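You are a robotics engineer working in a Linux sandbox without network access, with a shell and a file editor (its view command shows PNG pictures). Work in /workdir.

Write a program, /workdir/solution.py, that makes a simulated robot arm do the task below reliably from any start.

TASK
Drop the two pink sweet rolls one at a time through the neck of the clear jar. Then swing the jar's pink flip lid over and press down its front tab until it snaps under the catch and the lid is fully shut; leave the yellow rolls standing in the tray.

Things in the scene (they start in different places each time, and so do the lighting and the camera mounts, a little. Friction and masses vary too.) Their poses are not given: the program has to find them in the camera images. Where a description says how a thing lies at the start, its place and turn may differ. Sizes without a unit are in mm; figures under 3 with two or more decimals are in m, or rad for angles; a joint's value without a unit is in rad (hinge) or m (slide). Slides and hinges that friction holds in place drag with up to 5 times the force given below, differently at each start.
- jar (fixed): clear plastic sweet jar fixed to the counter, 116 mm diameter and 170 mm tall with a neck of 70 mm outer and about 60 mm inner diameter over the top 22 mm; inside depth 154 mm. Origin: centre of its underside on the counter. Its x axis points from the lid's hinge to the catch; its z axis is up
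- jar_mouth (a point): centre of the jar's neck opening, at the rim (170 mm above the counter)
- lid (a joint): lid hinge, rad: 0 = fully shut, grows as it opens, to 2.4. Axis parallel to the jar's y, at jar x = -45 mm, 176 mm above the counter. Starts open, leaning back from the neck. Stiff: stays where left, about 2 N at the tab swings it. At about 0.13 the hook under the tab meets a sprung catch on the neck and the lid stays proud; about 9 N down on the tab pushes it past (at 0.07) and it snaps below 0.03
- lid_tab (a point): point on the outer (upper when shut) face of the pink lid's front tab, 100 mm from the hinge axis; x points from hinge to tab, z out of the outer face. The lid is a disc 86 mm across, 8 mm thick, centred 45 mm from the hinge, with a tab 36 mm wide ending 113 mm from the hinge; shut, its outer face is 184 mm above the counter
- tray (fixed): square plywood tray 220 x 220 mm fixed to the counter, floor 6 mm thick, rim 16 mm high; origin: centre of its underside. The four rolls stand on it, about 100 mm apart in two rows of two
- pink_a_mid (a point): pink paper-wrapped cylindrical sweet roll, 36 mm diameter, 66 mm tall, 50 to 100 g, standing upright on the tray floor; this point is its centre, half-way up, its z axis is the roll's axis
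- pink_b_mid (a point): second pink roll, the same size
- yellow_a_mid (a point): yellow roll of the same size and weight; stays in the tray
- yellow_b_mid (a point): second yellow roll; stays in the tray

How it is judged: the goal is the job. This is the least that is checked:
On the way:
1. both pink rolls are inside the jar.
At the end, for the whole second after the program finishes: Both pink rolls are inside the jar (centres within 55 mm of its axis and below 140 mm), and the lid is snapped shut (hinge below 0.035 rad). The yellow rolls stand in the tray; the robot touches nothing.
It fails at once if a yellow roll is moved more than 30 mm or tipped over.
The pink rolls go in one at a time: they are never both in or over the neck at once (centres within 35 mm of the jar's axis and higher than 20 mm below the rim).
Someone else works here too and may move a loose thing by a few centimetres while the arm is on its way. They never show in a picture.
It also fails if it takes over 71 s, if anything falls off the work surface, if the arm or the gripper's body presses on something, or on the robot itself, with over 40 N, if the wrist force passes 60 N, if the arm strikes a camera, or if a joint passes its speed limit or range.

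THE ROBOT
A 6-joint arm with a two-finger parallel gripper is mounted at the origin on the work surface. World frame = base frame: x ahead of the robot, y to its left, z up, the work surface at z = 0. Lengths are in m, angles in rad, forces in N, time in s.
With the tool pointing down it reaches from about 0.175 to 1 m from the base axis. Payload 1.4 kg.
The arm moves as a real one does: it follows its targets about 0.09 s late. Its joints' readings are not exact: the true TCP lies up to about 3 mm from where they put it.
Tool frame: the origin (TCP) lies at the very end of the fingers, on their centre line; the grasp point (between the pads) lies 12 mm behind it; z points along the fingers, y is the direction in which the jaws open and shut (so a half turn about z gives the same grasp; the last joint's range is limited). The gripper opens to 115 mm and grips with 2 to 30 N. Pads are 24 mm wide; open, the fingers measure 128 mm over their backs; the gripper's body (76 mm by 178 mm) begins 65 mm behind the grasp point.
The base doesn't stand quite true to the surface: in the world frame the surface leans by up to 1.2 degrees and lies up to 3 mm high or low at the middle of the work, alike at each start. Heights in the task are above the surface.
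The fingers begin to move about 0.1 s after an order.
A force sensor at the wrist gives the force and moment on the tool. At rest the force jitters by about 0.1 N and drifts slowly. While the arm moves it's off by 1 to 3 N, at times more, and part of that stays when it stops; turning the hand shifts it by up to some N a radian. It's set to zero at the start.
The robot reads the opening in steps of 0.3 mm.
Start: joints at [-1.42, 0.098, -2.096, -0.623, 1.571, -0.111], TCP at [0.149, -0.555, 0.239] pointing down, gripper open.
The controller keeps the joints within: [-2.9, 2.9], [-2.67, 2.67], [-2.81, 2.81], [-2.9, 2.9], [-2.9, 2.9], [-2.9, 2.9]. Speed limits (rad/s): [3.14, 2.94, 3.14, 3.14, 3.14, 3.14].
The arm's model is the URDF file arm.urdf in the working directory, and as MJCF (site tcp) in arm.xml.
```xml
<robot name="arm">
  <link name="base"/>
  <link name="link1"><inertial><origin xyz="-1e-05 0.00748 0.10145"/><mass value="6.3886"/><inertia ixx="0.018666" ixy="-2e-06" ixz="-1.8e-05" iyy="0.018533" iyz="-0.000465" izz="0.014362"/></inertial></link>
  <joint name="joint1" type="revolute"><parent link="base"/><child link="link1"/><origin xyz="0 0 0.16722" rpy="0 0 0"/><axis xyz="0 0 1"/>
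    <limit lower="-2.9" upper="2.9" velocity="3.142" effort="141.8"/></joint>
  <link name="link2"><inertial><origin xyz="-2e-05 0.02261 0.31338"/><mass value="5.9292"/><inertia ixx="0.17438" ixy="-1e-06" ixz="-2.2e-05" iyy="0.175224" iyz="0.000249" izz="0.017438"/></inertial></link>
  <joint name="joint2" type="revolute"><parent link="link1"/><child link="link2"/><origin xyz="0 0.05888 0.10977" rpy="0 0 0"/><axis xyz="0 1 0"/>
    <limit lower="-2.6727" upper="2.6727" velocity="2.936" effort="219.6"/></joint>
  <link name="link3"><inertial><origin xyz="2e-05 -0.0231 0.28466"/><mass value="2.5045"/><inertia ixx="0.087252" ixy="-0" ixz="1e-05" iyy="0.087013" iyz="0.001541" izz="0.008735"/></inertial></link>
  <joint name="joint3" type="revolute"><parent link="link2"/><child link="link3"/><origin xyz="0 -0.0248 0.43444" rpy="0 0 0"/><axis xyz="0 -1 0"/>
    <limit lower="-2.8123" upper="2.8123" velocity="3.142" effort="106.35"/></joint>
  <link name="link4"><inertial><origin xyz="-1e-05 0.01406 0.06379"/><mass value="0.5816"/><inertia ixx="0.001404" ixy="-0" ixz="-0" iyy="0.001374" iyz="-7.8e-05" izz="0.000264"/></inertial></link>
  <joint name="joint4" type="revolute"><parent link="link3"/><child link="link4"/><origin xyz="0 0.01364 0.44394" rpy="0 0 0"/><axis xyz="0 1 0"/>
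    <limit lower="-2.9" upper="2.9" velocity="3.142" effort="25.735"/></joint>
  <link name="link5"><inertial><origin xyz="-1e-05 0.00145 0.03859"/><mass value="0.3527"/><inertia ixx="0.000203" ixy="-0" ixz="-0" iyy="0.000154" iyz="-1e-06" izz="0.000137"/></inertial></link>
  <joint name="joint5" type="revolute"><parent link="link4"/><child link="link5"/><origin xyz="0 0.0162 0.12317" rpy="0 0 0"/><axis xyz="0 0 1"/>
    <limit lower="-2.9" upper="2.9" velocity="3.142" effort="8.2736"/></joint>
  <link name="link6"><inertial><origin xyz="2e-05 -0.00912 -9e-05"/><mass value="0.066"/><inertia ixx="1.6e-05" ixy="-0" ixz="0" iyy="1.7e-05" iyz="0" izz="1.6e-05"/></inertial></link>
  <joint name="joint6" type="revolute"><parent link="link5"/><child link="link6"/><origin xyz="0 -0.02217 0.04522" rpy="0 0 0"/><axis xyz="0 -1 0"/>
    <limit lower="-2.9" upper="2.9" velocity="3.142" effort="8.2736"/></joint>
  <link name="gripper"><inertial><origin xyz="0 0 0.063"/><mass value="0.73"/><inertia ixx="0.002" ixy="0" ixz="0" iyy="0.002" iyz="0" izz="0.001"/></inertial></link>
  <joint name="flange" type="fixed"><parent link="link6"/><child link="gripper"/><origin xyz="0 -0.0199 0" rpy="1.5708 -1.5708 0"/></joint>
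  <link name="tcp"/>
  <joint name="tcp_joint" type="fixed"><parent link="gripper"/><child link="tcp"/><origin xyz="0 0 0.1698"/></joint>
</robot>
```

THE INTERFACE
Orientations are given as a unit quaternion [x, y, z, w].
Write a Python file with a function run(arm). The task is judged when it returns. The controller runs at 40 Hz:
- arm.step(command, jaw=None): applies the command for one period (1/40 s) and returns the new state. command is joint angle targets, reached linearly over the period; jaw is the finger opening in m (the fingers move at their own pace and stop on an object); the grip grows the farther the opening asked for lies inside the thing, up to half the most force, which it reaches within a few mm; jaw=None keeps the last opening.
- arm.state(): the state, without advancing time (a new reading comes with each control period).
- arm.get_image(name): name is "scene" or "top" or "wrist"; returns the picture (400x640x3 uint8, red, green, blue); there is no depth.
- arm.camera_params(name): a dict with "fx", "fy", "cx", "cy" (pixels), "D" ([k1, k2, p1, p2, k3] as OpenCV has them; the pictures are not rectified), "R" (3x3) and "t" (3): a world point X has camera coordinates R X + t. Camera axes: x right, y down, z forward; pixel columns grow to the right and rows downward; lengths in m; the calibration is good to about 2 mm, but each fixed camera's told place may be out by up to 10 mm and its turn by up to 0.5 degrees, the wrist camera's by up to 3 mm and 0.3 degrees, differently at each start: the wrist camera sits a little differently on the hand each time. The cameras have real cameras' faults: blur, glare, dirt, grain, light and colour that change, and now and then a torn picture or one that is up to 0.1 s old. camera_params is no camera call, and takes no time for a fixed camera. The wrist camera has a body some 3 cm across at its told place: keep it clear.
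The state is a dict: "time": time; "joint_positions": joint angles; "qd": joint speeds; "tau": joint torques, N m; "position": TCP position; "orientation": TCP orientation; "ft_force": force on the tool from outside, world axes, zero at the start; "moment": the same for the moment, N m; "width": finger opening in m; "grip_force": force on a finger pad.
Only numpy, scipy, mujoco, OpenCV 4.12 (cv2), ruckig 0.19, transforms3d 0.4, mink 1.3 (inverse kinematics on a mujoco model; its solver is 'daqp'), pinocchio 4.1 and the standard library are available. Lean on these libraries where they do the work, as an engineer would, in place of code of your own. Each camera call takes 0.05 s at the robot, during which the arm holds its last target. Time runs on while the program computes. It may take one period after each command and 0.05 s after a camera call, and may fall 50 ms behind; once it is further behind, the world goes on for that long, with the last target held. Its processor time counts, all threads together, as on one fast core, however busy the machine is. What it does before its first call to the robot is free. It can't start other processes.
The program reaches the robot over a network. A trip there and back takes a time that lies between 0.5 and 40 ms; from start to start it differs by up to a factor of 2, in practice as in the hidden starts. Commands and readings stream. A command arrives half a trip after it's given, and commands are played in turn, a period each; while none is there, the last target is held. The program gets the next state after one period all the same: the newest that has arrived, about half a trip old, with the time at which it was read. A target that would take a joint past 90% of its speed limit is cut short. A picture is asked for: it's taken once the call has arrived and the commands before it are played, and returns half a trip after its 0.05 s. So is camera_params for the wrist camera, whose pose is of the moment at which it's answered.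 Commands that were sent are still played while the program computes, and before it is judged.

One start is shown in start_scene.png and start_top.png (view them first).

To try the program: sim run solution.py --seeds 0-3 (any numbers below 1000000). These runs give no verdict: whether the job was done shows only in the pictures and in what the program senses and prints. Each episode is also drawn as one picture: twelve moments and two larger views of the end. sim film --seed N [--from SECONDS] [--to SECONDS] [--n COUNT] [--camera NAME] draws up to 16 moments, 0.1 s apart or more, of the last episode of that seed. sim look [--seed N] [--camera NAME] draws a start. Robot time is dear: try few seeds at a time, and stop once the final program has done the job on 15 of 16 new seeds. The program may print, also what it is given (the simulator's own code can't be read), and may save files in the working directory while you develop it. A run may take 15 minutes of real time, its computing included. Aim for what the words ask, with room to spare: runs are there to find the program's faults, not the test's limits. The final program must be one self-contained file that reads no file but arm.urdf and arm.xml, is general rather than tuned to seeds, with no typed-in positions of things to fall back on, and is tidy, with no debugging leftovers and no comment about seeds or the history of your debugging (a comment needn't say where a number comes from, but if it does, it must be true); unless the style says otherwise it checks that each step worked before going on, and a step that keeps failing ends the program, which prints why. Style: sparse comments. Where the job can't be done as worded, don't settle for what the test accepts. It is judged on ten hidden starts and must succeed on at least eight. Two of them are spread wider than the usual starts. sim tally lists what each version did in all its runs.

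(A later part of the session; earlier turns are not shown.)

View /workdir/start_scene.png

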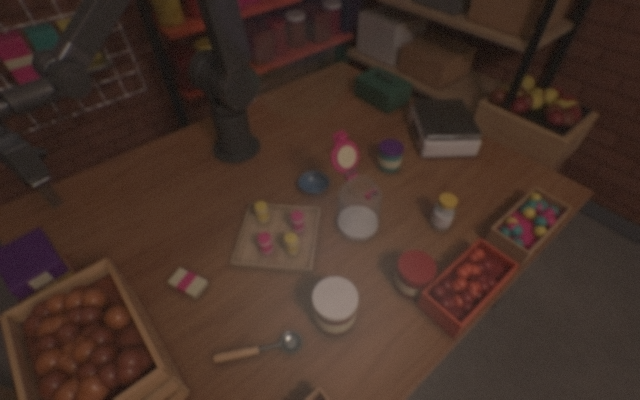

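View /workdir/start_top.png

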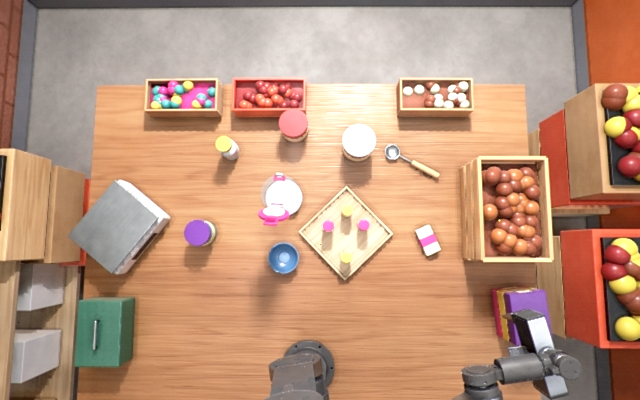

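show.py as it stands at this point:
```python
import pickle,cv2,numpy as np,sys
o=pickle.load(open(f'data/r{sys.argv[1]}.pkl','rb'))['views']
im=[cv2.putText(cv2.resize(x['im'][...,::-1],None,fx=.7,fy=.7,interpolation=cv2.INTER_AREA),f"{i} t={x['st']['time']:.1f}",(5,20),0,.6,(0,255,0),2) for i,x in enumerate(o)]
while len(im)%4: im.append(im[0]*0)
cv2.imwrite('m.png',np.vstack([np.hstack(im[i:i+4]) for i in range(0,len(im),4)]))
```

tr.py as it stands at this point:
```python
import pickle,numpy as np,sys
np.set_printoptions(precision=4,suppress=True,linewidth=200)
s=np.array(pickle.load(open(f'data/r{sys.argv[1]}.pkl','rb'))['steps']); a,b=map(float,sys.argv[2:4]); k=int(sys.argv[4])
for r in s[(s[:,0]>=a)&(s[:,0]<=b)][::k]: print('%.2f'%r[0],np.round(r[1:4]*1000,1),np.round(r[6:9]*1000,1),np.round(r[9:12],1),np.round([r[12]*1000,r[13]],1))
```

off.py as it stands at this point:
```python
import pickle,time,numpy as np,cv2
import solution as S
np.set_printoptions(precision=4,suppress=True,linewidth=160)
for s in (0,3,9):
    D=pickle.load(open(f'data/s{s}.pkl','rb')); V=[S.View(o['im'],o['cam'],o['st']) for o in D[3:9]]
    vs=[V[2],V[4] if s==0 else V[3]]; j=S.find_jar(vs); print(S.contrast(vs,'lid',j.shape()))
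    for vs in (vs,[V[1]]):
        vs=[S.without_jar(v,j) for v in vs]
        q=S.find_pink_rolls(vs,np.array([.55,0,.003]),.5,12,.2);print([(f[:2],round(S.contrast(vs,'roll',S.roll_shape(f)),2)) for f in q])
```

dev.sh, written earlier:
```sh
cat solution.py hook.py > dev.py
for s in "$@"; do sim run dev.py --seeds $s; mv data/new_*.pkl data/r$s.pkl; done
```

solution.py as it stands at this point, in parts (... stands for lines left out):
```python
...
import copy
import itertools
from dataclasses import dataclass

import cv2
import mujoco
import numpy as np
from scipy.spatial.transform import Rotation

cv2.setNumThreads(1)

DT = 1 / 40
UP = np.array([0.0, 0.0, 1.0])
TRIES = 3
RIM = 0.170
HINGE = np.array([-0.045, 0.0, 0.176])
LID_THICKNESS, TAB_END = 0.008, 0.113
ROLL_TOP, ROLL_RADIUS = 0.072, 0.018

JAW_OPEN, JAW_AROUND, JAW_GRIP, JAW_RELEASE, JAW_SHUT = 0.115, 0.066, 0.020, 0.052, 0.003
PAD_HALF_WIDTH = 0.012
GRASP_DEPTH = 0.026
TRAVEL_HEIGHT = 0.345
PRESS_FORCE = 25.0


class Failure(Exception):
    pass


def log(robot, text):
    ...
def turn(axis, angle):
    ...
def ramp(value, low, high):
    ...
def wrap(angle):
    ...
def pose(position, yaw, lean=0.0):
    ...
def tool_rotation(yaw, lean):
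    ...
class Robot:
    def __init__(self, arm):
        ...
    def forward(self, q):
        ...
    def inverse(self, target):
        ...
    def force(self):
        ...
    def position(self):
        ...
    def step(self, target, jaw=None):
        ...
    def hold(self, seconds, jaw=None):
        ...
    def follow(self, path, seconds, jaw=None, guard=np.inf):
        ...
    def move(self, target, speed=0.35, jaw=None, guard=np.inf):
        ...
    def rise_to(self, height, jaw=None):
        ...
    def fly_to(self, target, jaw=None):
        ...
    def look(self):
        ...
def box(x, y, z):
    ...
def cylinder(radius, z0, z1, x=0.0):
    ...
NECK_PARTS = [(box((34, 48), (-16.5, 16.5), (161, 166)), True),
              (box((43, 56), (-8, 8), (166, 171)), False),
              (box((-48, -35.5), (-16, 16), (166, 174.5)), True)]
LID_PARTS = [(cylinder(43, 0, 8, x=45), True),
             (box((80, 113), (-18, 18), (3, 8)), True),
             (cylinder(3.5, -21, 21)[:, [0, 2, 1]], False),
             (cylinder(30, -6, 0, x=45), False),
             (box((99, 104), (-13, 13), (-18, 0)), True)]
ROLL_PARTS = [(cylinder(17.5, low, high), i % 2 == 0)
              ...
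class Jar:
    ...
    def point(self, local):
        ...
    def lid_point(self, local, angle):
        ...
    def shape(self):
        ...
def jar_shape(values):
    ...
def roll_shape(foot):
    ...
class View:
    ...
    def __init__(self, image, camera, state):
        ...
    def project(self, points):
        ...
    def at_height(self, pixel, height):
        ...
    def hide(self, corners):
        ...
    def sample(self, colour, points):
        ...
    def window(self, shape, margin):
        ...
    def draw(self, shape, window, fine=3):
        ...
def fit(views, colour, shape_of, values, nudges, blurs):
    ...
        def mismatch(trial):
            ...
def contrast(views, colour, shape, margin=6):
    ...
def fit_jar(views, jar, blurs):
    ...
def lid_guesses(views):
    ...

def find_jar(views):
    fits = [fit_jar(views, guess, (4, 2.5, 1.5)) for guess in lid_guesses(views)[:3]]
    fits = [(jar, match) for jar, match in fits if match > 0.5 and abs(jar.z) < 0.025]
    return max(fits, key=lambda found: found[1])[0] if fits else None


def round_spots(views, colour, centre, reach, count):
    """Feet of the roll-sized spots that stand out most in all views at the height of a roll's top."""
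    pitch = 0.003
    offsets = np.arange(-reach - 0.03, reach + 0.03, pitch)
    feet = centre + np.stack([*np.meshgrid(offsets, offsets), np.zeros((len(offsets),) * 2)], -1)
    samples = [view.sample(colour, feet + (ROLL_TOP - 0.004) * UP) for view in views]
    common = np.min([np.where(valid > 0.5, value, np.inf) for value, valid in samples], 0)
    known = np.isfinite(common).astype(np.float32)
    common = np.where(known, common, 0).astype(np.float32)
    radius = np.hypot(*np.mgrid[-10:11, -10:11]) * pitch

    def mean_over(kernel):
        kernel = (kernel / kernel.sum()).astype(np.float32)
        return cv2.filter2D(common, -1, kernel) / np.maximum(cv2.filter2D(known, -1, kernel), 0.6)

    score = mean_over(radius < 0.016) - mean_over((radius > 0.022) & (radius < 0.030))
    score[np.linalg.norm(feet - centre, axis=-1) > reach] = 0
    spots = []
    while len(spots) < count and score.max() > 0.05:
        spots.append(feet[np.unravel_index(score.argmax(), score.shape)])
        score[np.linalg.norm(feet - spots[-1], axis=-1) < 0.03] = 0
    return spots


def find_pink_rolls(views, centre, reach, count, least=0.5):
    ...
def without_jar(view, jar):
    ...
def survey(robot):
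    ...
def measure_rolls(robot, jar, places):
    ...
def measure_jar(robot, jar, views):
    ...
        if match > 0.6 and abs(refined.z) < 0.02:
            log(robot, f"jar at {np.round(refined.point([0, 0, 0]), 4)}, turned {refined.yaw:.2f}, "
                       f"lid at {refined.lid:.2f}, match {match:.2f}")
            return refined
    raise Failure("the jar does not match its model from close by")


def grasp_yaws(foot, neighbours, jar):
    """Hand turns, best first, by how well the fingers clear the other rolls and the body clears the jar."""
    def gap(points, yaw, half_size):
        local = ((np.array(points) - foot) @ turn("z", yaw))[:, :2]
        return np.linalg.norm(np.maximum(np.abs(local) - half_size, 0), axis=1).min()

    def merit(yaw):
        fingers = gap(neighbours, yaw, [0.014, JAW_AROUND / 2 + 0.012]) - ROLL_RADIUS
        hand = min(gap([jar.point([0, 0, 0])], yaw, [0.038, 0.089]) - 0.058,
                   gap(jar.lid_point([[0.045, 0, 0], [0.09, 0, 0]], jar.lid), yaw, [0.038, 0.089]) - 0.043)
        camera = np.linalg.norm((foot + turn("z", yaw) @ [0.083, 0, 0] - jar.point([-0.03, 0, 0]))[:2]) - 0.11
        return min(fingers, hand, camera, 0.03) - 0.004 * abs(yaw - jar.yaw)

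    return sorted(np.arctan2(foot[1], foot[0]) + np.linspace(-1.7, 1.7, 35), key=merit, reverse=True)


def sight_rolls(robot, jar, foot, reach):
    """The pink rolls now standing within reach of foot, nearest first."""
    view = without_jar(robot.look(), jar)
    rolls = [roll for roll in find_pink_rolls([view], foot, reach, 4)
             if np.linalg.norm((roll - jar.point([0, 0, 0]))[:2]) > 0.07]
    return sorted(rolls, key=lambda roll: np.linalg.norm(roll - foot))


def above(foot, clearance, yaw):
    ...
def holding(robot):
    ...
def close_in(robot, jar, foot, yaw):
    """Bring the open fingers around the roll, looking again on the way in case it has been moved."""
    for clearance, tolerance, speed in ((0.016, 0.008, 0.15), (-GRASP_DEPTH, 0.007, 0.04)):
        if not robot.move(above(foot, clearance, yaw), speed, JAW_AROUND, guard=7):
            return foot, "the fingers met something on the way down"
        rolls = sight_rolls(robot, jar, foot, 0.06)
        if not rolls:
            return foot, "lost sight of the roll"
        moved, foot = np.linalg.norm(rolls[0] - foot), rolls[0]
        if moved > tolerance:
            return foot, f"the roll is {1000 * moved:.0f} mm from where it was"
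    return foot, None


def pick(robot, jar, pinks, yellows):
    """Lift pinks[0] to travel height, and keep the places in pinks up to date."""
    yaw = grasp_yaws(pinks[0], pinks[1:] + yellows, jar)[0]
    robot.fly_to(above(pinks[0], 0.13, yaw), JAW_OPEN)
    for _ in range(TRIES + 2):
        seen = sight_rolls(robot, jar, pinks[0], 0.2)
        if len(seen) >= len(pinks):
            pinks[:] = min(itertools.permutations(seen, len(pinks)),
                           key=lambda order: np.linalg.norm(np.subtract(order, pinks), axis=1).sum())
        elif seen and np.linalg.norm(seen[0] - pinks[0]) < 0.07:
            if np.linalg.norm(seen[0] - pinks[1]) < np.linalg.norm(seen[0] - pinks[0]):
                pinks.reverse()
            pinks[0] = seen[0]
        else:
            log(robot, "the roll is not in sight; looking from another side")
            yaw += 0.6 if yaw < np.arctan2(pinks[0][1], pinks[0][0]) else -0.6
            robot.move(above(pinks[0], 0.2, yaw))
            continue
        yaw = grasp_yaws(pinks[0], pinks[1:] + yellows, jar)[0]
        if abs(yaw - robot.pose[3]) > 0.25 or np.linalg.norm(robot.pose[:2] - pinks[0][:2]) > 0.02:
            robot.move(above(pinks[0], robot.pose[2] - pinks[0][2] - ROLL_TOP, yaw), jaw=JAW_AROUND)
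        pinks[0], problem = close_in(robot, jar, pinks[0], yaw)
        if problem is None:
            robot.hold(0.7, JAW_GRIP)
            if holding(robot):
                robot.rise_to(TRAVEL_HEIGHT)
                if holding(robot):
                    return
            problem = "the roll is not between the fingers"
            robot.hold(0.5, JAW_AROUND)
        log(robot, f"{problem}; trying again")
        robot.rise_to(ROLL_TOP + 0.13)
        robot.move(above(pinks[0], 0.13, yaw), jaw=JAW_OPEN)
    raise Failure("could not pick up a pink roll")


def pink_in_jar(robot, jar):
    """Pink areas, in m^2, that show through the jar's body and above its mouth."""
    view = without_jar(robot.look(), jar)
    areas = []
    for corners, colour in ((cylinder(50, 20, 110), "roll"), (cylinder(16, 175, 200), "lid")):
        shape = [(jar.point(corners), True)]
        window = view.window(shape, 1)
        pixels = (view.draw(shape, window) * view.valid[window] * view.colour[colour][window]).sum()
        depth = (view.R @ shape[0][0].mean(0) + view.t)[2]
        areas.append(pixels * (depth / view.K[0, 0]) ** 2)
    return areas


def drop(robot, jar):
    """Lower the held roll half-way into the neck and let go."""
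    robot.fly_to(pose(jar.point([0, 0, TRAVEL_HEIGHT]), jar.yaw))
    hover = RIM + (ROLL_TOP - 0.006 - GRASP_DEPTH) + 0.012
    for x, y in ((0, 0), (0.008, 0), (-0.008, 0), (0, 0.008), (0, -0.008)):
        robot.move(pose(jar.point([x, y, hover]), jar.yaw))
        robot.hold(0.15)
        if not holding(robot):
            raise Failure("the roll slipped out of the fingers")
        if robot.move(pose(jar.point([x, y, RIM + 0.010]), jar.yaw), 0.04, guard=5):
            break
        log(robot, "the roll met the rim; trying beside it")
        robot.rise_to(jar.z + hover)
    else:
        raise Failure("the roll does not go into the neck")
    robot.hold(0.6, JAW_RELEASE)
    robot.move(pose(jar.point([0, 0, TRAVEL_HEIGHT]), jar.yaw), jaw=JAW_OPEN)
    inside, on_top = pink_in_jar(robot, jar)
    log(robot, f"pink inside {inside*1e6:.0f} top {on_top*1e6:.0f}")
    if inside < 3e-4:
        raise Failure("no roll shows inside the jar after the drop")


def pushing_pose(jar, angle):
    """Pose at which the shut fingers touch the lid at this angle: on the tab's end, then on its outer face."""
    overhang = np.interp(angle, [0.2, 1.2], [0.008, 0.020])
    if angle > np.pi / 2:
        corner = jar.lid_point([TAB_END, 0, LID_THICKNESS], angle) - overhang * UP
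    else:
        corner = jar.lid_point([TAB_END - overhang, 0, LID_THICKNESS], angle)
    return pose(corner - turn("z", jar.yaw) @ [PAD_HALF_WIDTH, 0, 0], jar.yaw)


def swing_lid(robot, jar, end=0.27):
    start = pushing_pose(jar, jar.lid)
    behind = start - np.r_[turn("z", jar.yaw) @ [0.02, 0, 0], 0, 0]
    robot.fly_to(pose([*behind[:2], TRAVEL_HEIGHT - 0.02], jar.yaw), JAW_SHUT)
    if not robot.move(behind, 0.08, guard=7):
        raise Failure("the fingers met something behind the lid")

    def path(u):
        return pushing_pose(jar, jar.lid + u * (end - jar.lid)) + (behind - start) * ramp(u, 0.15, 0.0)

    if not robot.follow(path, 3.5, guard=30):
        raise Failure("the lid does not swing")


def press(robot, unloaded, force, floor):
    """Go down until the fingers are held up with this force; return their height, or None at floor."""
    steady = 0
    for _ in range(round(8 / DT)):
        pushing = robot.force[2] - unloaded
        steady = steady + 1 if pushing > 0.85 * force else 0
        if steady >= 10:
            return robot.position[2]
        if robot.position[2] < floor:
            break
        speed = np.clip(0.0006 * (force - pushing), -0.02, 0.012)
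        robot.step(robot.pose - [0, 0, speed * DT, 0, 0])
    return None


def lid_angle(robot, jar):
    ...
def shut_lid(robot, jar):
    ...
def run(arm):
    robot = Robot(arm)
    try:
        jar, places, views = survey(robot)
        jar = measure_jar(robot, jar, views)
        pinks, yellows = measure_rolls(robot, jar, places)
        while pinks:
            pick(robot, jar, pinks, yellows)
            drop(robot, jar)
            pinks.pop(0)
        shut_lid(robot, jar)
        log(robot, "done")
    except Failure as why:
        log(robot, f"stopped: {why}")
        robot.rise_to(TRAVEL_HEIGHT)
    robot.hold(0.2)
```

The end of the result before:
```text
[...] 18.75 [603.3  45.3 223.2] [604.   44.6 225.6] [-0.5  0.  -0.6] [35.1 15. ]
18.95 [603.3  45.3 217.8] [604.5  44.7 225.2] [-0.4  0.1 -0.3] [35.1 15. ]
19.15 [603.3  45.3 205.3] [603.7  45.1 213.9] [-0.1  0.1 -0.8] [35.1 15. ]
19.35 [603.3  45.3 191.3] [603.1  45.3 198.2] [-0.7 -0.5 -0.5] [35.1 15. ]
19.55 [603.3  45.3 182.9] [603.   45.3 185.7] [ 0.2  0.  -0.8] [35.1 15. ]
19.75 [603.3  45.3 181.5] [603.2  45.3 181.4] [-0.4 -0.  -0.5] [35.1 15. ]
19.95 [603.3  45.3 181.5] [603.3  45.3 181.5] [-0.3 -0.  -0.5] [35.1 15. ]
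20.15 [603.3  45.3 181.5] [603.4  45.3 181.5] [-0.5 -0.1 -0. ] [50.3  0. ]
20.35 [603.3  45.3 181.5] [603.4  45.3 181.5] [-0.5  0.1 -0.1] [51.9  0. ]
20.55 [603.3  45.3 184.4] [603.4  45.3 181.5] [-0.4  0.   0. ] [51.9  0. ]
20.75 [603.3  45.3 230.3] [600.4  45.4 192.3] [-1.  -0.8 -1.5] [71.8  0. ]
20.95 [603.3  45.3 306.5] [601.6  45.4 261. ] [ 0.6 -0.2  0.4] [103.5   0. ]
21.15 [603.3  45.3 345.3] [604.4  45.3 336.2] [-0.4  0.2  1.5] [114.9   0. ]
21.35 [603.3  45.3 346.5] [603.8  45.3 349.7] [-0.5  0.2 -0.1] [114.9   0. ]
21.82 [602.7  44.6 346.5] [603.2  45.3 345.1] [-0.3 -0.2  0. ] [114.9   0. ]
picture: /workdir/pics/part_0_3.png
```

```bash
cd /workdir; cat > ed.py <<'E'
s=open('solution.py').read()
def sub(a,b,new):
    global s
    i=s.index(a); j=s.index(b,i); s=s[:i]+new+s[j:]
s=s.replace("    overhang = np.interp(angle, [0.2, 1.2], [0.008, 0.020])","""    # The overhang shrinks as the lid rises, so that friction lifts the tab instead of dragging it back.
    overhang = np.interp(angle, [0.2, 1.2, np.pi / 2, 2.6], [0.008, 0.018, 0.018, 0.034])""")
sub('def swing_lid','def press','''def swing_lid(robot, jar, end=0.27):
    start = jar.lid + 0.24
    behind = pushing_pose(jar, start)
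    robot.fly_to(pose([*behind[:2], TRAVEL_HEIGHT - 0.02], jar.yaw), JAW_SHUT)
    if not robot.move(behind, 0.08, guard=7):
        raise Failure("the fingers met something behind the lid")
    if not robot.follow(lambda u: pushing_pose(jar, start + u * (end - start)), 5.0, guard=38):
        raise Failure("the lid does not swing")


''')
sub('def pink_in_jar','def drop','''def pink_in_jar(robot, jar):
    """Pink area, in m^2, that shows through the jar's body."""
    view = without_jar(robot.look(), jar)
    inside = jar.point(cylinder(50, 20, 110))
    window = view.window([(inside, True)], 1)
    pixels = (view.draw([(inside, True)], window) * view.valid[window] * view.colour["roll"][window]).sum()
    return pixels * ((view.R @ inside.mean(0) + view.t)[2] / view.K[0, 0]) ** 2


def confirm_drop(robot, jar, before):
    """Check that more pink shows in the jar than before; return the area seen from above."""
    areas = []
    for local, lean in (([0, 0, TRAVEL_HEIGHT], 0.0), ([0.04, 0.06, TRAVEL_HEIGHT], 0.35)):
        robot.move(pose(jar.point(local), jar.yaw, lean), jaw=JAW_OPEN)
        areas.append(pink_in_jar(robot, jar))
        if areas[-1] > before + 3e-4:
            log(robot, f"roll dropped: {1e4 * areas[-1]:.0f} cm^2 of pink in the jar")
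            return areas[0]
    raise Failure("the dropped roll does not show inside the jar")


''')
sub('    robot.move(pose(jar.point([0, 0, TRAVEL_HEIGHT]), jar.yaw), jaw=JAW_OPEN)\n    inside','def pushing_pose','\n\n')
s=s.replace('''        while pinks:''','''        shown = 0.0
        while pinks:''').replace('''            pinks.pop(0)''','''            shown = confirm_drop(robot, jar, shown)
            pinks.pop(0)''')
open('solution.py','w').write(s)
E
python ed.py; bash dev.sh 0 && python show.py 0
```

View /workdir/m.png

```text
seed 0: ran (51.36 s, 0.47 s of it while the program computed)
  peaks (forces smoothed over 0.04 s; joint_speed as a share of its limit): {'wrist_N': 28.43, 'joint_speed': 0.6}
  printed:
    [  7.1 s] jar at [0.5277 0.205  0.0017], turned -0.47, lid at 2.29, match 0.86
    [  9.9 s] pink rolls at [[0.505, -0.142, 0.002], [0.447, -0.069, 0.002]], yellow at [[0.529, -0.047, 0.002], [0.421, -0.131, 0.002]]
    [ 21.6 s] roll dropped: 11 cm^2 of pink in the jar
    [ 35.1 s] roll dropped: 17 cm^2 of pink in the jar
    [ 44.4 s] before (np.float64(0.17784053176809075), np.float64(0.4500257880588013))
    [ 48.2 s] pressed 0.18370881314870602 [0.57330923 0.18210335 0.18571306]
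    [ 49.8 s] after (np.float64(0.05622406346975508), np.float64(0.3732655241921434))
    [ 49.8 s] done
seed 0 drawn, picture: /workdir/pics/film_6_0.png
1 run
```

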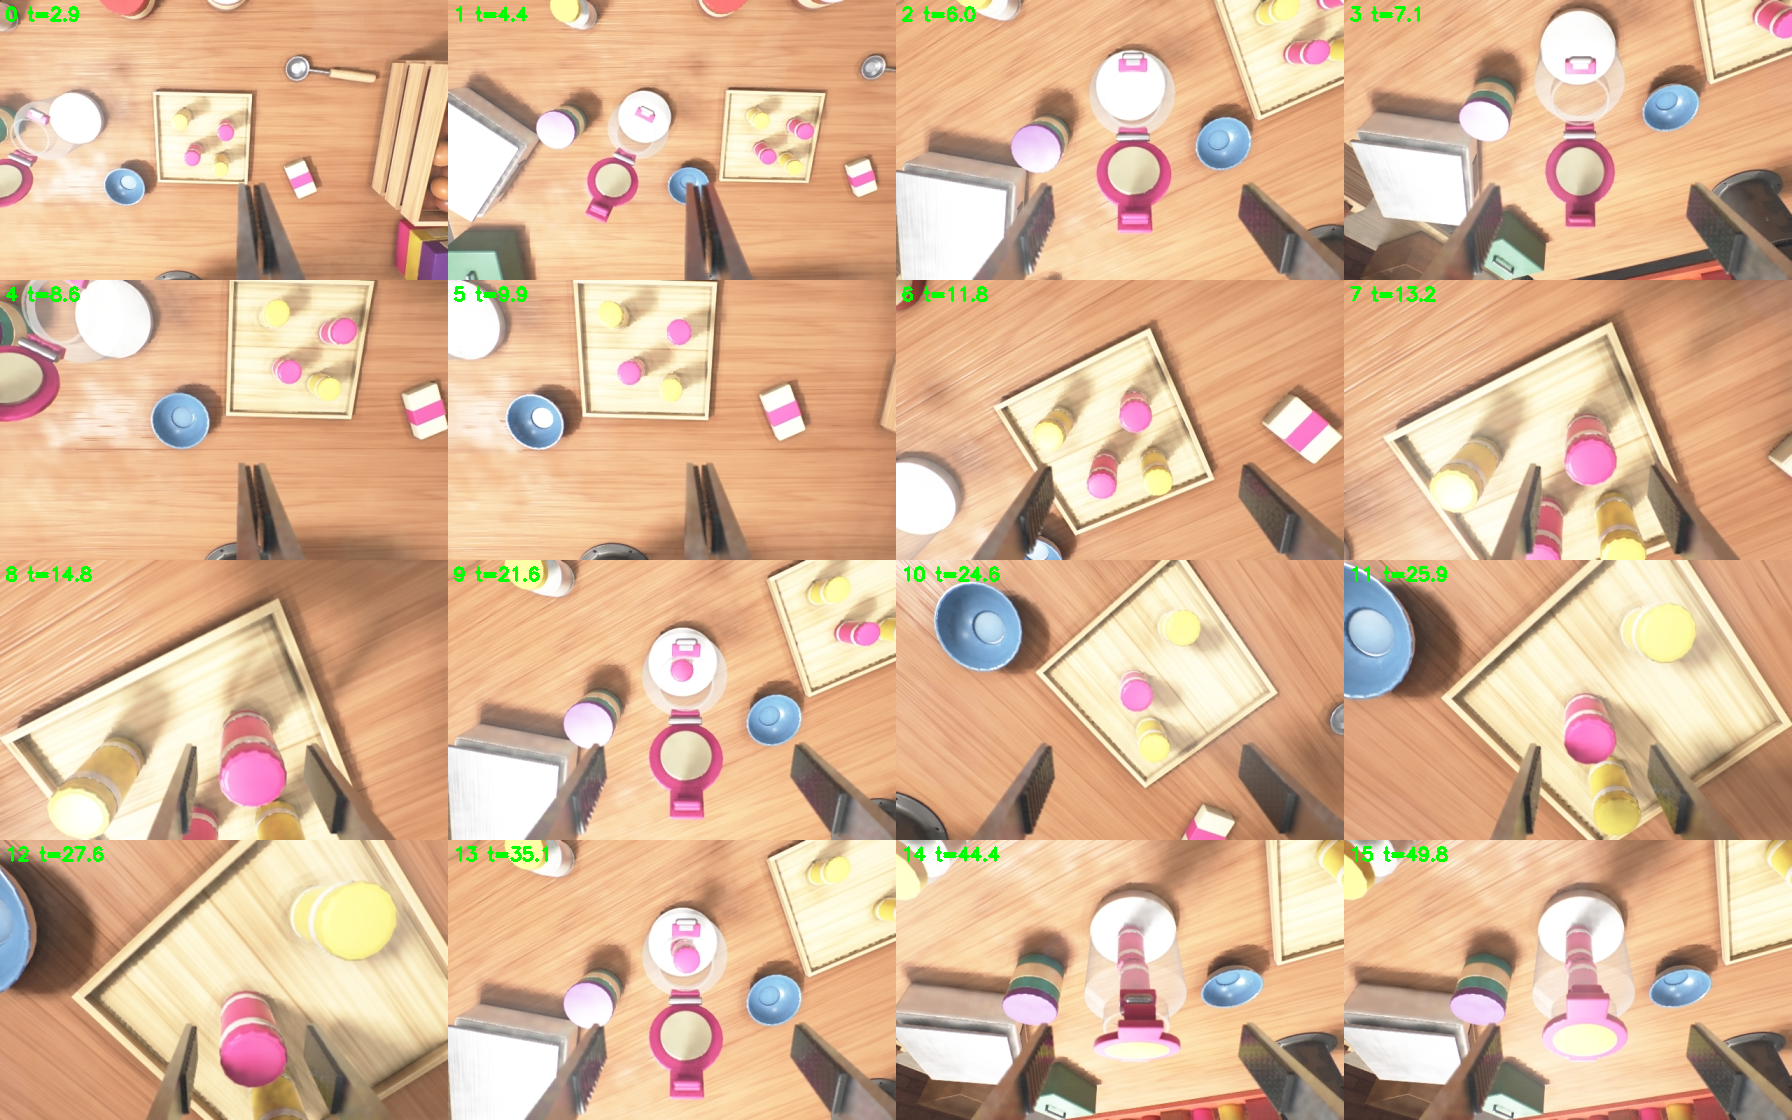

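```bash
cd /workdir; python tr.py 0 37 43 8;python tr.py 0 45.8 48.6 2; python -c "
import pickle,cv2,numpy as np
o=pickle.load(open('data/r0.pkl','rb'))['views']
cv2.imwrite('m.png',np.hstack([cv2.resize(x['im'][160:340,250:430,::-1],None,fx=4,fy=4,interpolation=cv2.INTER_CUBIC) for x in o[14:]]))"
```

View /workdir/m.png

```text
37.02 [390.  274.2 213.3] [389.5 273.5 219.9] [-0.3 -0.3  0.1] [2.9 0. ]
37.22 [390.  274.2 204.1] [389.7 273.6 205.6] [-1.  -0.7  0.1] [2.9 0. ]
37.42 [390.  274.2 203.1] [390.4 273.9 203.3] [-1.1 -0.2  0.3] [2.9 0. ]
37.62 [390.1 274.2 203.2] [390.3 274.1 203.3] [-1.1 -0.3  0.1] [2.9 0. ]
37.82 [390.3 274.1 203.8] [390.3 274.2 203.3] [-1.1 -0.4  0.2] [2.9 0. ]
38.02 [391.2 273.6 205.6] [389.9 274.  203.8] [-1.3 -0.2 -0. ] [2.9 0. ]
38.22 [393.  272.7 209.2] [391.7 273.5 207.2] [-1.1 -0.5  0.2] [2.9 0. ]
38.42 [396.1 271.2 214.8] [394.4 272.1 211.9] [-1.3 -0.4  0.2] [2.9 0. ]
38.62 [400.7 268.9 222.2] [398.3 270.  218.6] [-1.5 -0.2 -0.2] [2.9 0. ]
38.82 [407.2 265.6 231.2] [403.9 267.2 227. ] [-1.3  0.3 -0.1] [2.9 0. ]
39.02 [415.9 261.2 241.2] [410.4 263.7 235.6] [-3.5  3.6 -3.3] [2.9 1.8]
39.22 [426.9 255.7 251.3] [420.7 258.4 245.9] [-4.9  1.7 -3.5] [2.9 1.6]
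39.42 [440.2 249.  260.7] [433.6 252.1 257. ] [-4.8  0.8 -3.1] [2.9 1.7]
39.62 [455.4 241.4 268.2] [448.1 244.9 265.4] [-3.9  1.6 -3.1] [2.9 1.8]
39.82 [471.6 233.2 272.9] [464.1 236.9 271.1] [-5.8  0.7 -4. ] [2.9 2. ]
40.02 [486.  226.  272.5] [479.5 229.2 273.2] [-6.9  0.4  0.4] [2.9 2.6]
40.22 [500.1 218.9 269.4] [494.  221.9 271.9] [-7.4 -0.9  2. ] [2.9 2.6]
40.42 [513.8 212.  265.3] [507.9 214.7 268.1] [-7.2 -0.6  0.9] [2.9 2.5]
40.62 [526.3 205.7 259.1] [520.5 208.2 262.1] [-7.6  0.5 -0.5] [2.9 2.3]
40.82 [537.  200.4 251.4] [532.1 202.6 254.9] [-7.6  1.1  0.1] [2.9 2.3]
41.02 [545.7 196.  243.1] [542.  197.9 247.1] [-7.1  1.3  0.5] [2.9 2.2]
41.22 [552.4 192.6 234.9] [549.9 194.1 239. ] [-7.1  1.4  1.5] [2.9 2.1]
41.42 [557.3 190.1 227.7] [555.9 191.2 231.5] [-6.3  1.4  1.4] [2.9 2.1]
41.62 [560.7 188.4 221.8] [560.1 189.2 225. ] [-6.3  1.3  2. ] [2.9 2.1]
41.82 [562.8 187.4 217.5] [562.9 187.9 220.1] [-6.4  1.3  2.3] [2.9 2. ]
42.02 [564.  186.8 214.8] [564.6 187.1 216.8] [-5.9  1.4  2.4] [2.9 2. ]
42.22 [564.6 186.5 213.6] [565.5 186.7 215. ] [-5.8  1.6  2.7] [2.9 2. ]
42.42 [564.7 186.4 213.3] [565.8 186.5 214.4] [-6.1  1.2  2.6] [2.9 2. ]
42.62 [564.7 186.4 213.2] [565.8 186.5 214.3] [-6.   1.3  2.7] [2.9 2. ]
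42.82 [572.8 182.4 208. ] [568.6 185.2 213.3] [-5.4  2.4  2.7] [2.9 2. ]
45.82 [573.3 182.1 203.5] [573.4 181.9 204.6] [-1.4 -0.2  0.7] [2.9 0.3]
45.87 [573.3 182.1 202.9] [573.5 181.9 204.5] [-1.6 -0.4  1.2] [2.9 0.6]
45.92 [573.3 182.1 202.3] [573.5 182.  204.4] [-2.9 -0.3  2.7] [2.9 1.4]
45.97 [573.3 182.1 201.7] [573.6 182.  204.2] [-3.8 -1.   3.8] [2.9 2. ]
46.02 [573.3 182.1 201.1] [573.7 182.  203.7] [-3.2 -1.6  4.1] [2.9 2. ]
46.07 [573.3 182.1 200.5] [573.8 181.9 203.1] [-2.8 -2.1  4.1] [2.9 2. ]
46.12 [573.3 182.1 199.9] [574.  181.9 202.3] [-2.3 -2.8  4.6] [2.9 2.1]
46.17 [573.3 182.1 199.3] [574.1 181.8 201.6] [-1.4 -3.1  4.7] [2.9 2.1]
46.22 [573.3 182.1 198.7] [574.2 181.8 201. ] [-0.5 -3.8  4.9] [2.9 2.1]
46.27 [573.3 182.1 198.1] [574.3 181.7 200.3] [-0.1 -3.9  4.9] [2.9 2.2]
46.32 [573.3 182.1 197.5] [574.3 181.7 199.7] [ 0.5 -3.8  4.8] [2.9 2.2]
46.37 [573.3 182.1 196.9] [574.4 181.8 199.1] [ 0.9 -3.4  4.9] [2.9 2.2]
46.42 [573.3 182.1 196.3] [574.3 181.8 198.4] [ 1.4 -3.   4.8] [2.9 2.2]
46.47 [573.3 182.1 195.7] [574.3 181.9 197.8] [ 2.1 -2.7  4.8] [2.9 2.2]
46.52 [573.3 182.1 195.1] [574.4 181.9 197.3] [ 1.4 -3.6  6.7] [2.9 3.1]
46.57 [573.3 182.1 194.6] [574.5 181.9 196.9] [ 0.6 -4.2  8. ] [2.9 3.6]
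46.62 [573.3 182.1 194.1] [574.6 181.9 196.5] [ 0.2 -4.8  8.4] [2.9 4. ]
46.67 [573.3 182.1 193.6] [574.7 181.9 196.1] [-0.  -4.8  9. ] [2.9 4.2]
46.72 [573.3 182.1 193.1] [574.7 181.8 195.7] [-0.2 -5.1  9.2] [2.9 4.3]
46.77 [573.3 182.1 192.6] [574.8 181.8 195.3] [-0.  -5.2  9.4] [2.9 4.4]
46.82 [573.3 182.1 192.2] [574.9 181.8 194.9] [ 0.1 -5.3  9.3] [2.9 4.4]
46.87 [573.3 182.1 191.7] [574.9 181.7 194.5] [ 0.5 -5.2  9.2] [2.9 4.4]
46.92 [573.3 182.1 191.2] [575.  181.7 194. ] [ 0.8 -5.2  9.2] [2.9 4.3]
46.97 [573.3 182.1 190.7] [575.  181.7 193.6] [ 1.  -5.3  8.9] [2.9 4.2]
47.02 [573.3 182.1 190.2] [575.1 181.6 193.1] [ 1.3 -5.6  8.6] [2.9 4. ]
47.07 [573.3 182.1 189.8] [575.2 181.6 192.7] [ 1.7 -5.6  8.4] [2.9 3.9]
47.12 [573.3 182.1 189.3] [575.2 181.5 192.2] [ 2.4 -5.6  8. ] [2.9 3.7]
47.17 [573.3 182.1 188.7] [575.3 181.5 191.7] [ 2.9 -5.6  7.6] [2.9 3.5]
47.22 [573.3 182.1 188.2] [575.3 181.5 191.2] [ 3.  -4.8  6.8] [2.9 3.2]
47.27 [573.3 182.1 187.7] [575.1 181.6 190.5] [ 2.9 -3.8  6.3] [2.9 2.9]
47.32 [573.3 182.1 187.1] [574.9 181.7 189.7] [ 3.  -2.9  5.5] [2.9 2.5]
47.37 [573.3 182.1 186.5] [574.6 181.8 188.9] [ 2.7 -2.1  4.6] [2.9 2. ]
47.42 [573.3 182.1 185.9] [574.2 181.9 187.8] [ 2.4 -0.9  3.7] [2.9 1.6]
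47.47 [573.3 182.1 185.3] [573.7 181.9 186.6] [ 1.3 -0.4  2.6] [2.9 1.3]
47.52 [573.3 182.1 184.7] [573.3 181.9 185.6] [ 1.8 -0.6  2.8] [2.9 1.5]
47.57 [573.3 182.1 184.1] [573.3 181.9 185. ] [ 1.  -0.8  4.4] [2.9 2.2]
47.62 [573.3 182.1 183.5] [573.4 181.9 184.5] [ 0.3 -1.4  5.2] [2.9 2.6]
47.67 [573.3 182.1 183. ] [573.5 182.  184.2] [-4.1 -2.3 10.8] [2.9 5.5]
47.72 [573.3 182.1 182.6] [573.6 182.  184.1] [-7.6 -2.9 15. ] [2.9 7.4]
47.77 [573.3 182.1 182.3] [573.7 182.1 184. ] [-9.9 -3.7 17.5] [2.9 8.7]
47.82 [573.3 182.1 182.1] [573.7 182.1 183.9] [-11.2  -4.2  19.2] [2.9 9.6]
47.87 [573.3 182.1 181.9] [573.7 182.1 183.9] [-12.2  -4.5  20.3] [ 2.9 10.1]
47.92 [573.3 182.1 181.8] [573.7 182.2 183.8] [-12.9  -4.7  21.1] [ 2.9 10.5]
47.97 [573.3 182.1 181.6] [573.8 182.2 183.8] [-13.5  -4.8  21.9] [ 2.9 10.9]
48.02 [573.3 182.1 181.6] [573.8 182.2 183.8] [-14.2  -4.9  22.6] [ 2.9 11.3]
48.07 [573.3 182.1 181.5] [573.8 182.2 183.7] [-14.7  -5.1  23.1] [ 2.9 11.5]
48.12 [573.3 182.1 181.4] [573.8 182.2 183.7] [-15.2  -5.2  23.7] [ 2.9 11.8]
48.17 [573.3 182.1 181.4] [573.8 182.2 183.7] [-15.5  -5.3  23.9] [ 2.9 11.9]
48.22 [573.3 182.1 182. ] [573.8 182.2 183.7] [-15.6  -5.3  24.1] [ 2.9 12.1]
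48.27 [573.3 182.1 185.6] [573.8 182.2 183.7] [-15.7  -5.3  24.2] [ 2.9 12.1]
48.32 [573.3 182.1 193. ] [573.6 182.1 183.8] [-5.8 -4.2 14.9] [2.9 7.5]
48.37 [573.3 182.1 203.3] [572.2 182.1 184.6] [-1.3  0.6 -1. ] [2.9 0. ]
48.42 [573.3 182.1 214.8] [569.7 181.6 187.6] [-0.7 -0.1 -1.6] [2.9 0. ]
48.47 [573.3 182.1 225.1] [568.5 181.3 195.3] [-0.5  0.3 -1.8] [2.9 0. ]
48.52 [573.3 182.1 232.5] [569.  181.4 207. ] [-1.5 -0.3  0.3] [2.9 0. ]
48.57 [573.3 182.1 236.1] [570.5 181.8 219.8] [-2.3  0.3  1. ] [2.9 0. ]
```

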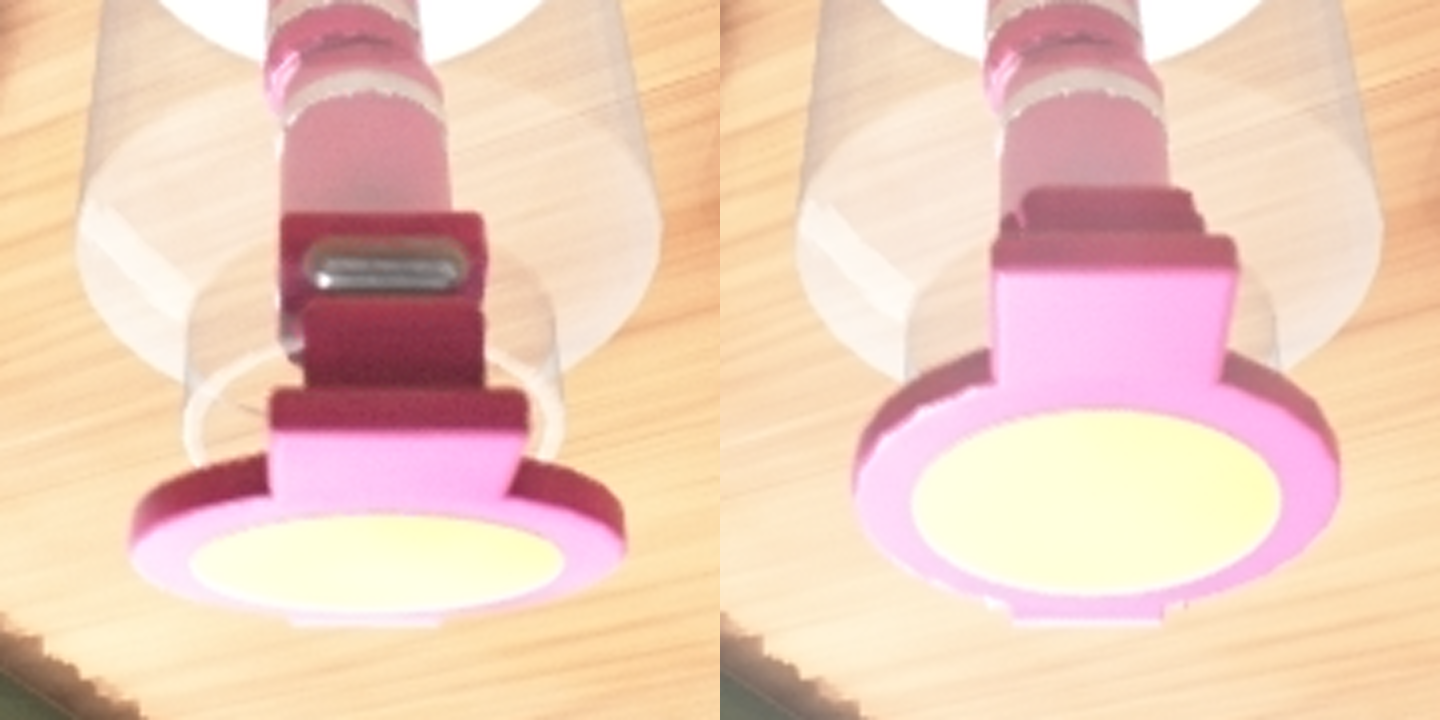

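```bash
cd /workdir; cat > ed.py <<'E'
s=open('solution.py').read()
def sub(a,b,new):
    global s
    i=s.index(a); j=s.index(b,i) if b else len(s); s=s[:i]+new+s[j:]
s=s.replace("from scipy.spatial","from scipy.optimize import linear_sum_assignment\nfrom scipy.spatial")
s=s.replace("TRIES = 3\n","").replace("PRESS_FORCE = 25.0\n","PICK_TRIES = 5\nPRESS_FORCES = (24.0, 30.0, 35.0)\n")
s=s.replace("def round_spots(views, colour, centre, reach, count):","def round_spots(views, colour, centre, reach, count, least=0.05):").replace("score.max() > 0.05","score.max() > least")
sub('def sight_rolls','def above','''def sight_rolls(view, jar, foot, reach):
    """The pink rolls standing outside the jar within reach of foot, nearest first."""
    rolls = [roll for roll in find_pink_rolls([view], foot, reach, 5, least=0.45)
             if np.linalg.norm((roll - jar.point([0, 0, 0]))[:2]) > 0.07]
    return sorted(rolls, key=lambda roll: np.linalg.norm(roll - foot))


def track(pinks, seen, reach=0.1):
    """Move each place in pinks to the roll seen for it; return whether the first was seen."""
    if not seen:
        return False
    distance = np.minimum(np.linalg.norm(np.array(pinks)[:, None] - np.array(seen), axis=2), reach)
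    matches = {i: j for i, j in zip(*linear_sum_assignment(distance)) if distance[i, j] < reach}
    for i, j in matches.items():
        pinks[i] = seen[j]
    return 0 in matches


''')
s=s.replace("rolls = sight_rolls(robot, jar, foot, 0.06)","rolls = sight_rolls(without_jar(robot.look(), jar), jar, foot, 0.06)")
s=s.replace('''        moved, foot = np.linalg.norm(rolls[0] - foot), rolls[0]
        if moved > tolerance:
            return foot, f"the roll is {1000 * moved:.0f} mm from where it was"
''','''        moved = np.linalg.norm(rolls[0] - foot)
        if moved > tolerance:
            return f"the roll is {1000 * moved:.0f} mm from where it was"
        foot = rolls[0]
''').replace('return foot, "','return "').replace("return foot, None","return None").replace("pinks[0], problem = close_in","problem = close_in")
s=s.replace('"""Bring the open fingers around the roll, looking again on the way in case it has been moved."""','"""Lower the open fingers around the roll, looking again in case it is moved; return what went wrong."""')
sub('    for _ in range(TRIES + 2):','        if abs(yaw - robot','''    for _ in range(PICK_TRIES):
        view = without_jar(robot.look(), jar)
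        if not track(pinks, sight_rolls(view, jar, pinks[0], 0.2)):
            log(robot, "the roll is not in sight; looking from another side")
            yaw += 0.9 if yaw < np.arctan2(pinks[0][1], pinks[0][0]) else -0.9
            robot.move(above(pinks[0], 0.2, yaw))
            continue
        yellows_now = round_spots([view], "yellow", pinks[0], 0.12, 2, least=0.13)
        yaw = grasp_yaws(pinks[0], pinks[1:] + yellows + yellows_now, jar)[0]
''')
sub('def press','','''def press(robot, force, floor):
    """Go down until the fingers are held up with this force; return their height then, or None."""
    unloaded, steady = robot.force[2], 0
    for _ in range(round(6 / DT)):
        pushing = robot.force[2] - unloaded
        steady = steady + 1 if pushing > 0.85 * force else 0
        if steady >= 10:
            return robot.position[2]
        if robot.position[2] < floor:
            break
        speed = np.clip(0.0006 * (force - pushing), -0.02, 0.012)
        robot.step(robot.pose - [0, 0, speed * DT, 0, 0])
    return None


def snap_lid(robot, jar):
    """Press the tab down to its stop, then feel that it has stayed there."""
    tab = jar.lid_point([0.096, 0, LID_THICKNESS], 0.0)
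    robot.rise_to(robot.pose[2] + 0.006)
    for force in PRESS_FORCES:
        robot.move(pose(tab + 0.033 * UP, jar.yaw))
        robot.hold(0.2)
        height = press(robot, force, floor=tab[2] - 0.012)
        if height is None:
            log(robot, "the press found no stop")
            continue
        robot.move(pose([*tab[:2], height + 0.018], jar.yaw), 0.04)
        robot.hold(0.2)
        stayed = robot.move(pose([*tab[:2], height + 0.003], jar.yaw), 0.015, guard=3)
        log(robot, f"pressed with {force:.0f} N to {1000 * (height - tab[2]):+.1f} mm from the shut height; "
                   f"the tab {'stayed down' if stayed else 'came back up'}")
        if stayed and height < tab[2] + 0.005:
            return
    raise Failure("the lid does not snap shut")


def run(arm):
    robot = Robot(arm)
    try:
        jar, places, views = survey(robot)
        jar = measure_jar(robot, jar, views)
        pinks, yellows = measure_rolls(robot, jar, places)
        shown = 0.0
        while pinks:
            pick(robot, jar, pinks, yellows)
            drop(robot, jar)
            shown = confirm_drop(robot, jar, shown)
            pinks.pop(0)
        swing_lid(robot, jar)
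        snap_lid(robot, jar)
        log(robot, "done")
    except Failure as why:
        log(robot, f"stopped: {why}")
    robot.rise_to(TRAVEL_HEIGHT)
    robot.hold(0.2)
''')
s=s.replace("def grasp_yaws","def grasp_yaw").replace("grasp_yaws(pinks[0], pinks[1:] + yellows, jar)[0]","grasp_yaw(pinks[0], pinks[1:] + yellows, jar)").replace("grasp_yaws(pinks[0], pinks[1:] + yellows + yellows_now, jar)[0]","grasp_yaw(pinks[0], pinks[1:] + yellows + yellows_now, jar)")
s=s.replace('"""Hand turns, best first, by how well the fingers clear the other rolls and the body clears the jar."""','"""The hand\'s turn at which the fingers best clear the other rolls, and the body and camera the jar."""')
s=s.replace("return sorted(np.arctan2(foot[1], foot[0]) + np.linspace(-1.7, 1.7, 35), key=merit, reverse=True)","return max(np.arctan2(foot[1], foot[0]) + np.linspace(-1.7, 1.7, 35), key=merit)")
open('solution.py','w').write(s)
E
python ed.py
cat > off.py <<'E'
import pickle,time,numpy as np,cv2
import solution as S
np.set_printoptions(precision=3,suppress=True,linewidth=160)
for s,f,i in ((0,[.505,-.142,.002],6),(0,[.447,-.069,.002],10),(3,[.464,-.17,.007],6),(3,[.412,-.206,.007],10)):
    V=[S.View(o['im'],o['cam'],o['st']) for o in pickle.load(open(f'data/r{s}.pkl','rb'))['views']]
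    for l in (.08,.13,.18): print(s,l,S.round_spots([V[i]],'yellow',np.array(f),.12,4,l))
    for v in V[i:i+3]: print([(q[:2],round(S.contrast([v],'roll',S.roll_shape(q)),2)) for q in S.find_pink_rolls([v],np.array(f),.2,5,.2)])
E
python off.py; bash dev.sh 28 29 6
```

```text
0 0.08 [array([ 0.415, -0.13 ,  0.002]), array([ 0.535, -0.058,  0.002]), array([ 0.445, -0.136,  0.002])]
0 0.13 [array([ 0.415, -0.13 ,  0.002])]
0 0.18 []
[(array([ 0.447, -0.068]), np.float64(0.81)), (array([ 0.504, -0.142]), np.float64(0.78)), (array([ 0.392, -0.308]), np.float64(0.4))]
[(array([ 0.505, -0.142]), np.float64(0.81)), (array([ 0.467, -0.078]), np.float64(0.34))]
[(array([ 0.505, -0.142]), np.float64(0.81))]
0 0.08 [array([ 0.531, -0.051,  0.002]), array([ 0.423, -0.135,  0.002]), array([0.411, 0.045, 0.002]), array([0.384, 0.03 , 0.002])]
0 0.13 [array([ 0.531, -0.051,  0.002]), array([ 0.423, -0.135,  0.002])]
0 0.18 []
[(array([ 0.449, -0.071]), np.float64(0.8))]
[(array([ 0.45, -0.07]), np.float64(0.85))]
[(array([ 0.45, -0.07]), np.float64(0.85))]
3 0.08 [array([ 0.536, -0.2  ,  0.007]), array([ 0.479, -0.278,  0.007]), array([ 0.41 , -0.068,  0.007])]
3 0.13 [array([ 0.536, -0.2  ,  0.007]), array([ 0.479, -0.278,  0.007]), array([ 0.41 , -0.068,  0.007])]
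3 0.18 [array([ 0.536, -0.2  ,  0.007]), array([ 0.479, -0.278,  0.007]), array([ 0.41 , -0.068,  0.007])]
[(array([ 0.466, -0.171]), np.float64(0.84)), (array([ 0.413, -0.205]), np.float64(0.81)), (array([ 0.364, -0.348]), np.float64(0.33))]
[(array([ 0.468, -0.17 ]), np.float64(0.78)), (array([ 0.416, -0.204]), np.float64(0.7))]
[(array([ 0.468, -0.17 ]), np.float64(0.71))]
3 0.08 [array([ 0.481, -0.272,  0.007]), array([ 0.529, -0.2  ,  0.007])]
3 0.13 [array([ 0.481, -0.272,  0.007]), array([ 0.529, -0.2  ,  0.007])]
3 0.18 [array([ 0.481, -0.272,  0.007]), array([ 0.529, -0.2  ,  0.007])]
[(array([ 0.412, -0.206]), np.float64(0.85)), (array([ 0.353, -0.354]), np.float64(0.3))]
[(array([ 0.414, -0.204]), np.float64(0.86))]
[(array([ 0.415, -0.204]), np.float64(0.83))]
seed 28: ran (51.47 s, 0.45 s of it while the program computed)
  peaks (forces smoothed over 0.04 s; joint_speed as a share of its limit): {'wrist_N': 31.09, 'joint_speed': 0.49}
  printed:
    [  7.1 s] jar at [ 0.5744  0.2348 -0.0017], turned 0.68, lid at 2.19, match 0.84
    [ 10.8 s] pink rolls at [[0.563, -0.147, -0.001], [0.638, -0.173, -0.001]], yellow at [[0.584, -0.23, -0.001], [0.632, -0.095, -0.001]]
    [ 23.5 s] roll dropped: 12 cm^2 of pink in the jar
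    [ 35.8 s] roll dropped: 19 cm^2 of pink in the jar
    [ 49.2 s] pressed with 24 N to +1.0 mm from the shut height; the tab stayed down
    [ 49.2 s] done
seed 28 drawn, picture: /workdir/pics/film_7_28.png
1 run
seed 29: ran (50.14 s, 0.48 s of it while the program computed)
  peaks (forces smoothed over 0.04 s; joint_speed as a share of its limit): {'wrist_N': 31.2, 'joint_speed': 0.6}
  printed:
    [  7.2 s] jar at [0.5454 0.1222 0.001 ], turned -0.11, lid at 2.08, match 0.86
    [ 10.1 s] pink rolls at [[0.436, -0.25, 0.006], [0.405, -0.324, 0.006]], yellow at [[0.495, -0.219, 0.006], [0.501, -0.321, 0.006]]
    [ 22.1 s] roll dropped: 15 cm^2 of pink in the jar
    [ 34.7 s] roll dropped: 26 cm^2 of pink in the jar
    [ 47.8 s] pressed with 24 N to -1.3 mm from the shut height; the tab stayed down
    [ 47.8 s] done
seed 29 drawn, picture: /workdir/pics/film_8_29.png
1 run
seed 6: ran (48.43 s, 0.48 s of it while the program computed)
  peaks (forces smoothed over 0.04 s; joint_speed as a share of its limit): {'wrist_N': 30.3, 'joint_speed': 0.55}
  printed:
    [  7.1 s] jar at [0.6235 0.0945 0.0017], turned 0.24, lid at 2.22, match 0.86
    [  9.6 s] pink rolls at [[0.574, -0.076, 0.005], [0.51, -0.106, 0.005]], yellow at [[0.568, -0.164, 0.005], [0.472, -0.05, 0.005]]
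    [ 20.9 s] roll dropped: 11 cm^2 of pink in the jar
    [ 32.6 s] roll dropped: 21 cm^2 of pink in the jar
    [ 46.1 s] pressed with 24 N to -2.5 mm from the shut height; the tab stayed down
    [ 46.1 s] done
seed 6 drawn, picture: /workdir/pics/film_9_6.png
1 run
```

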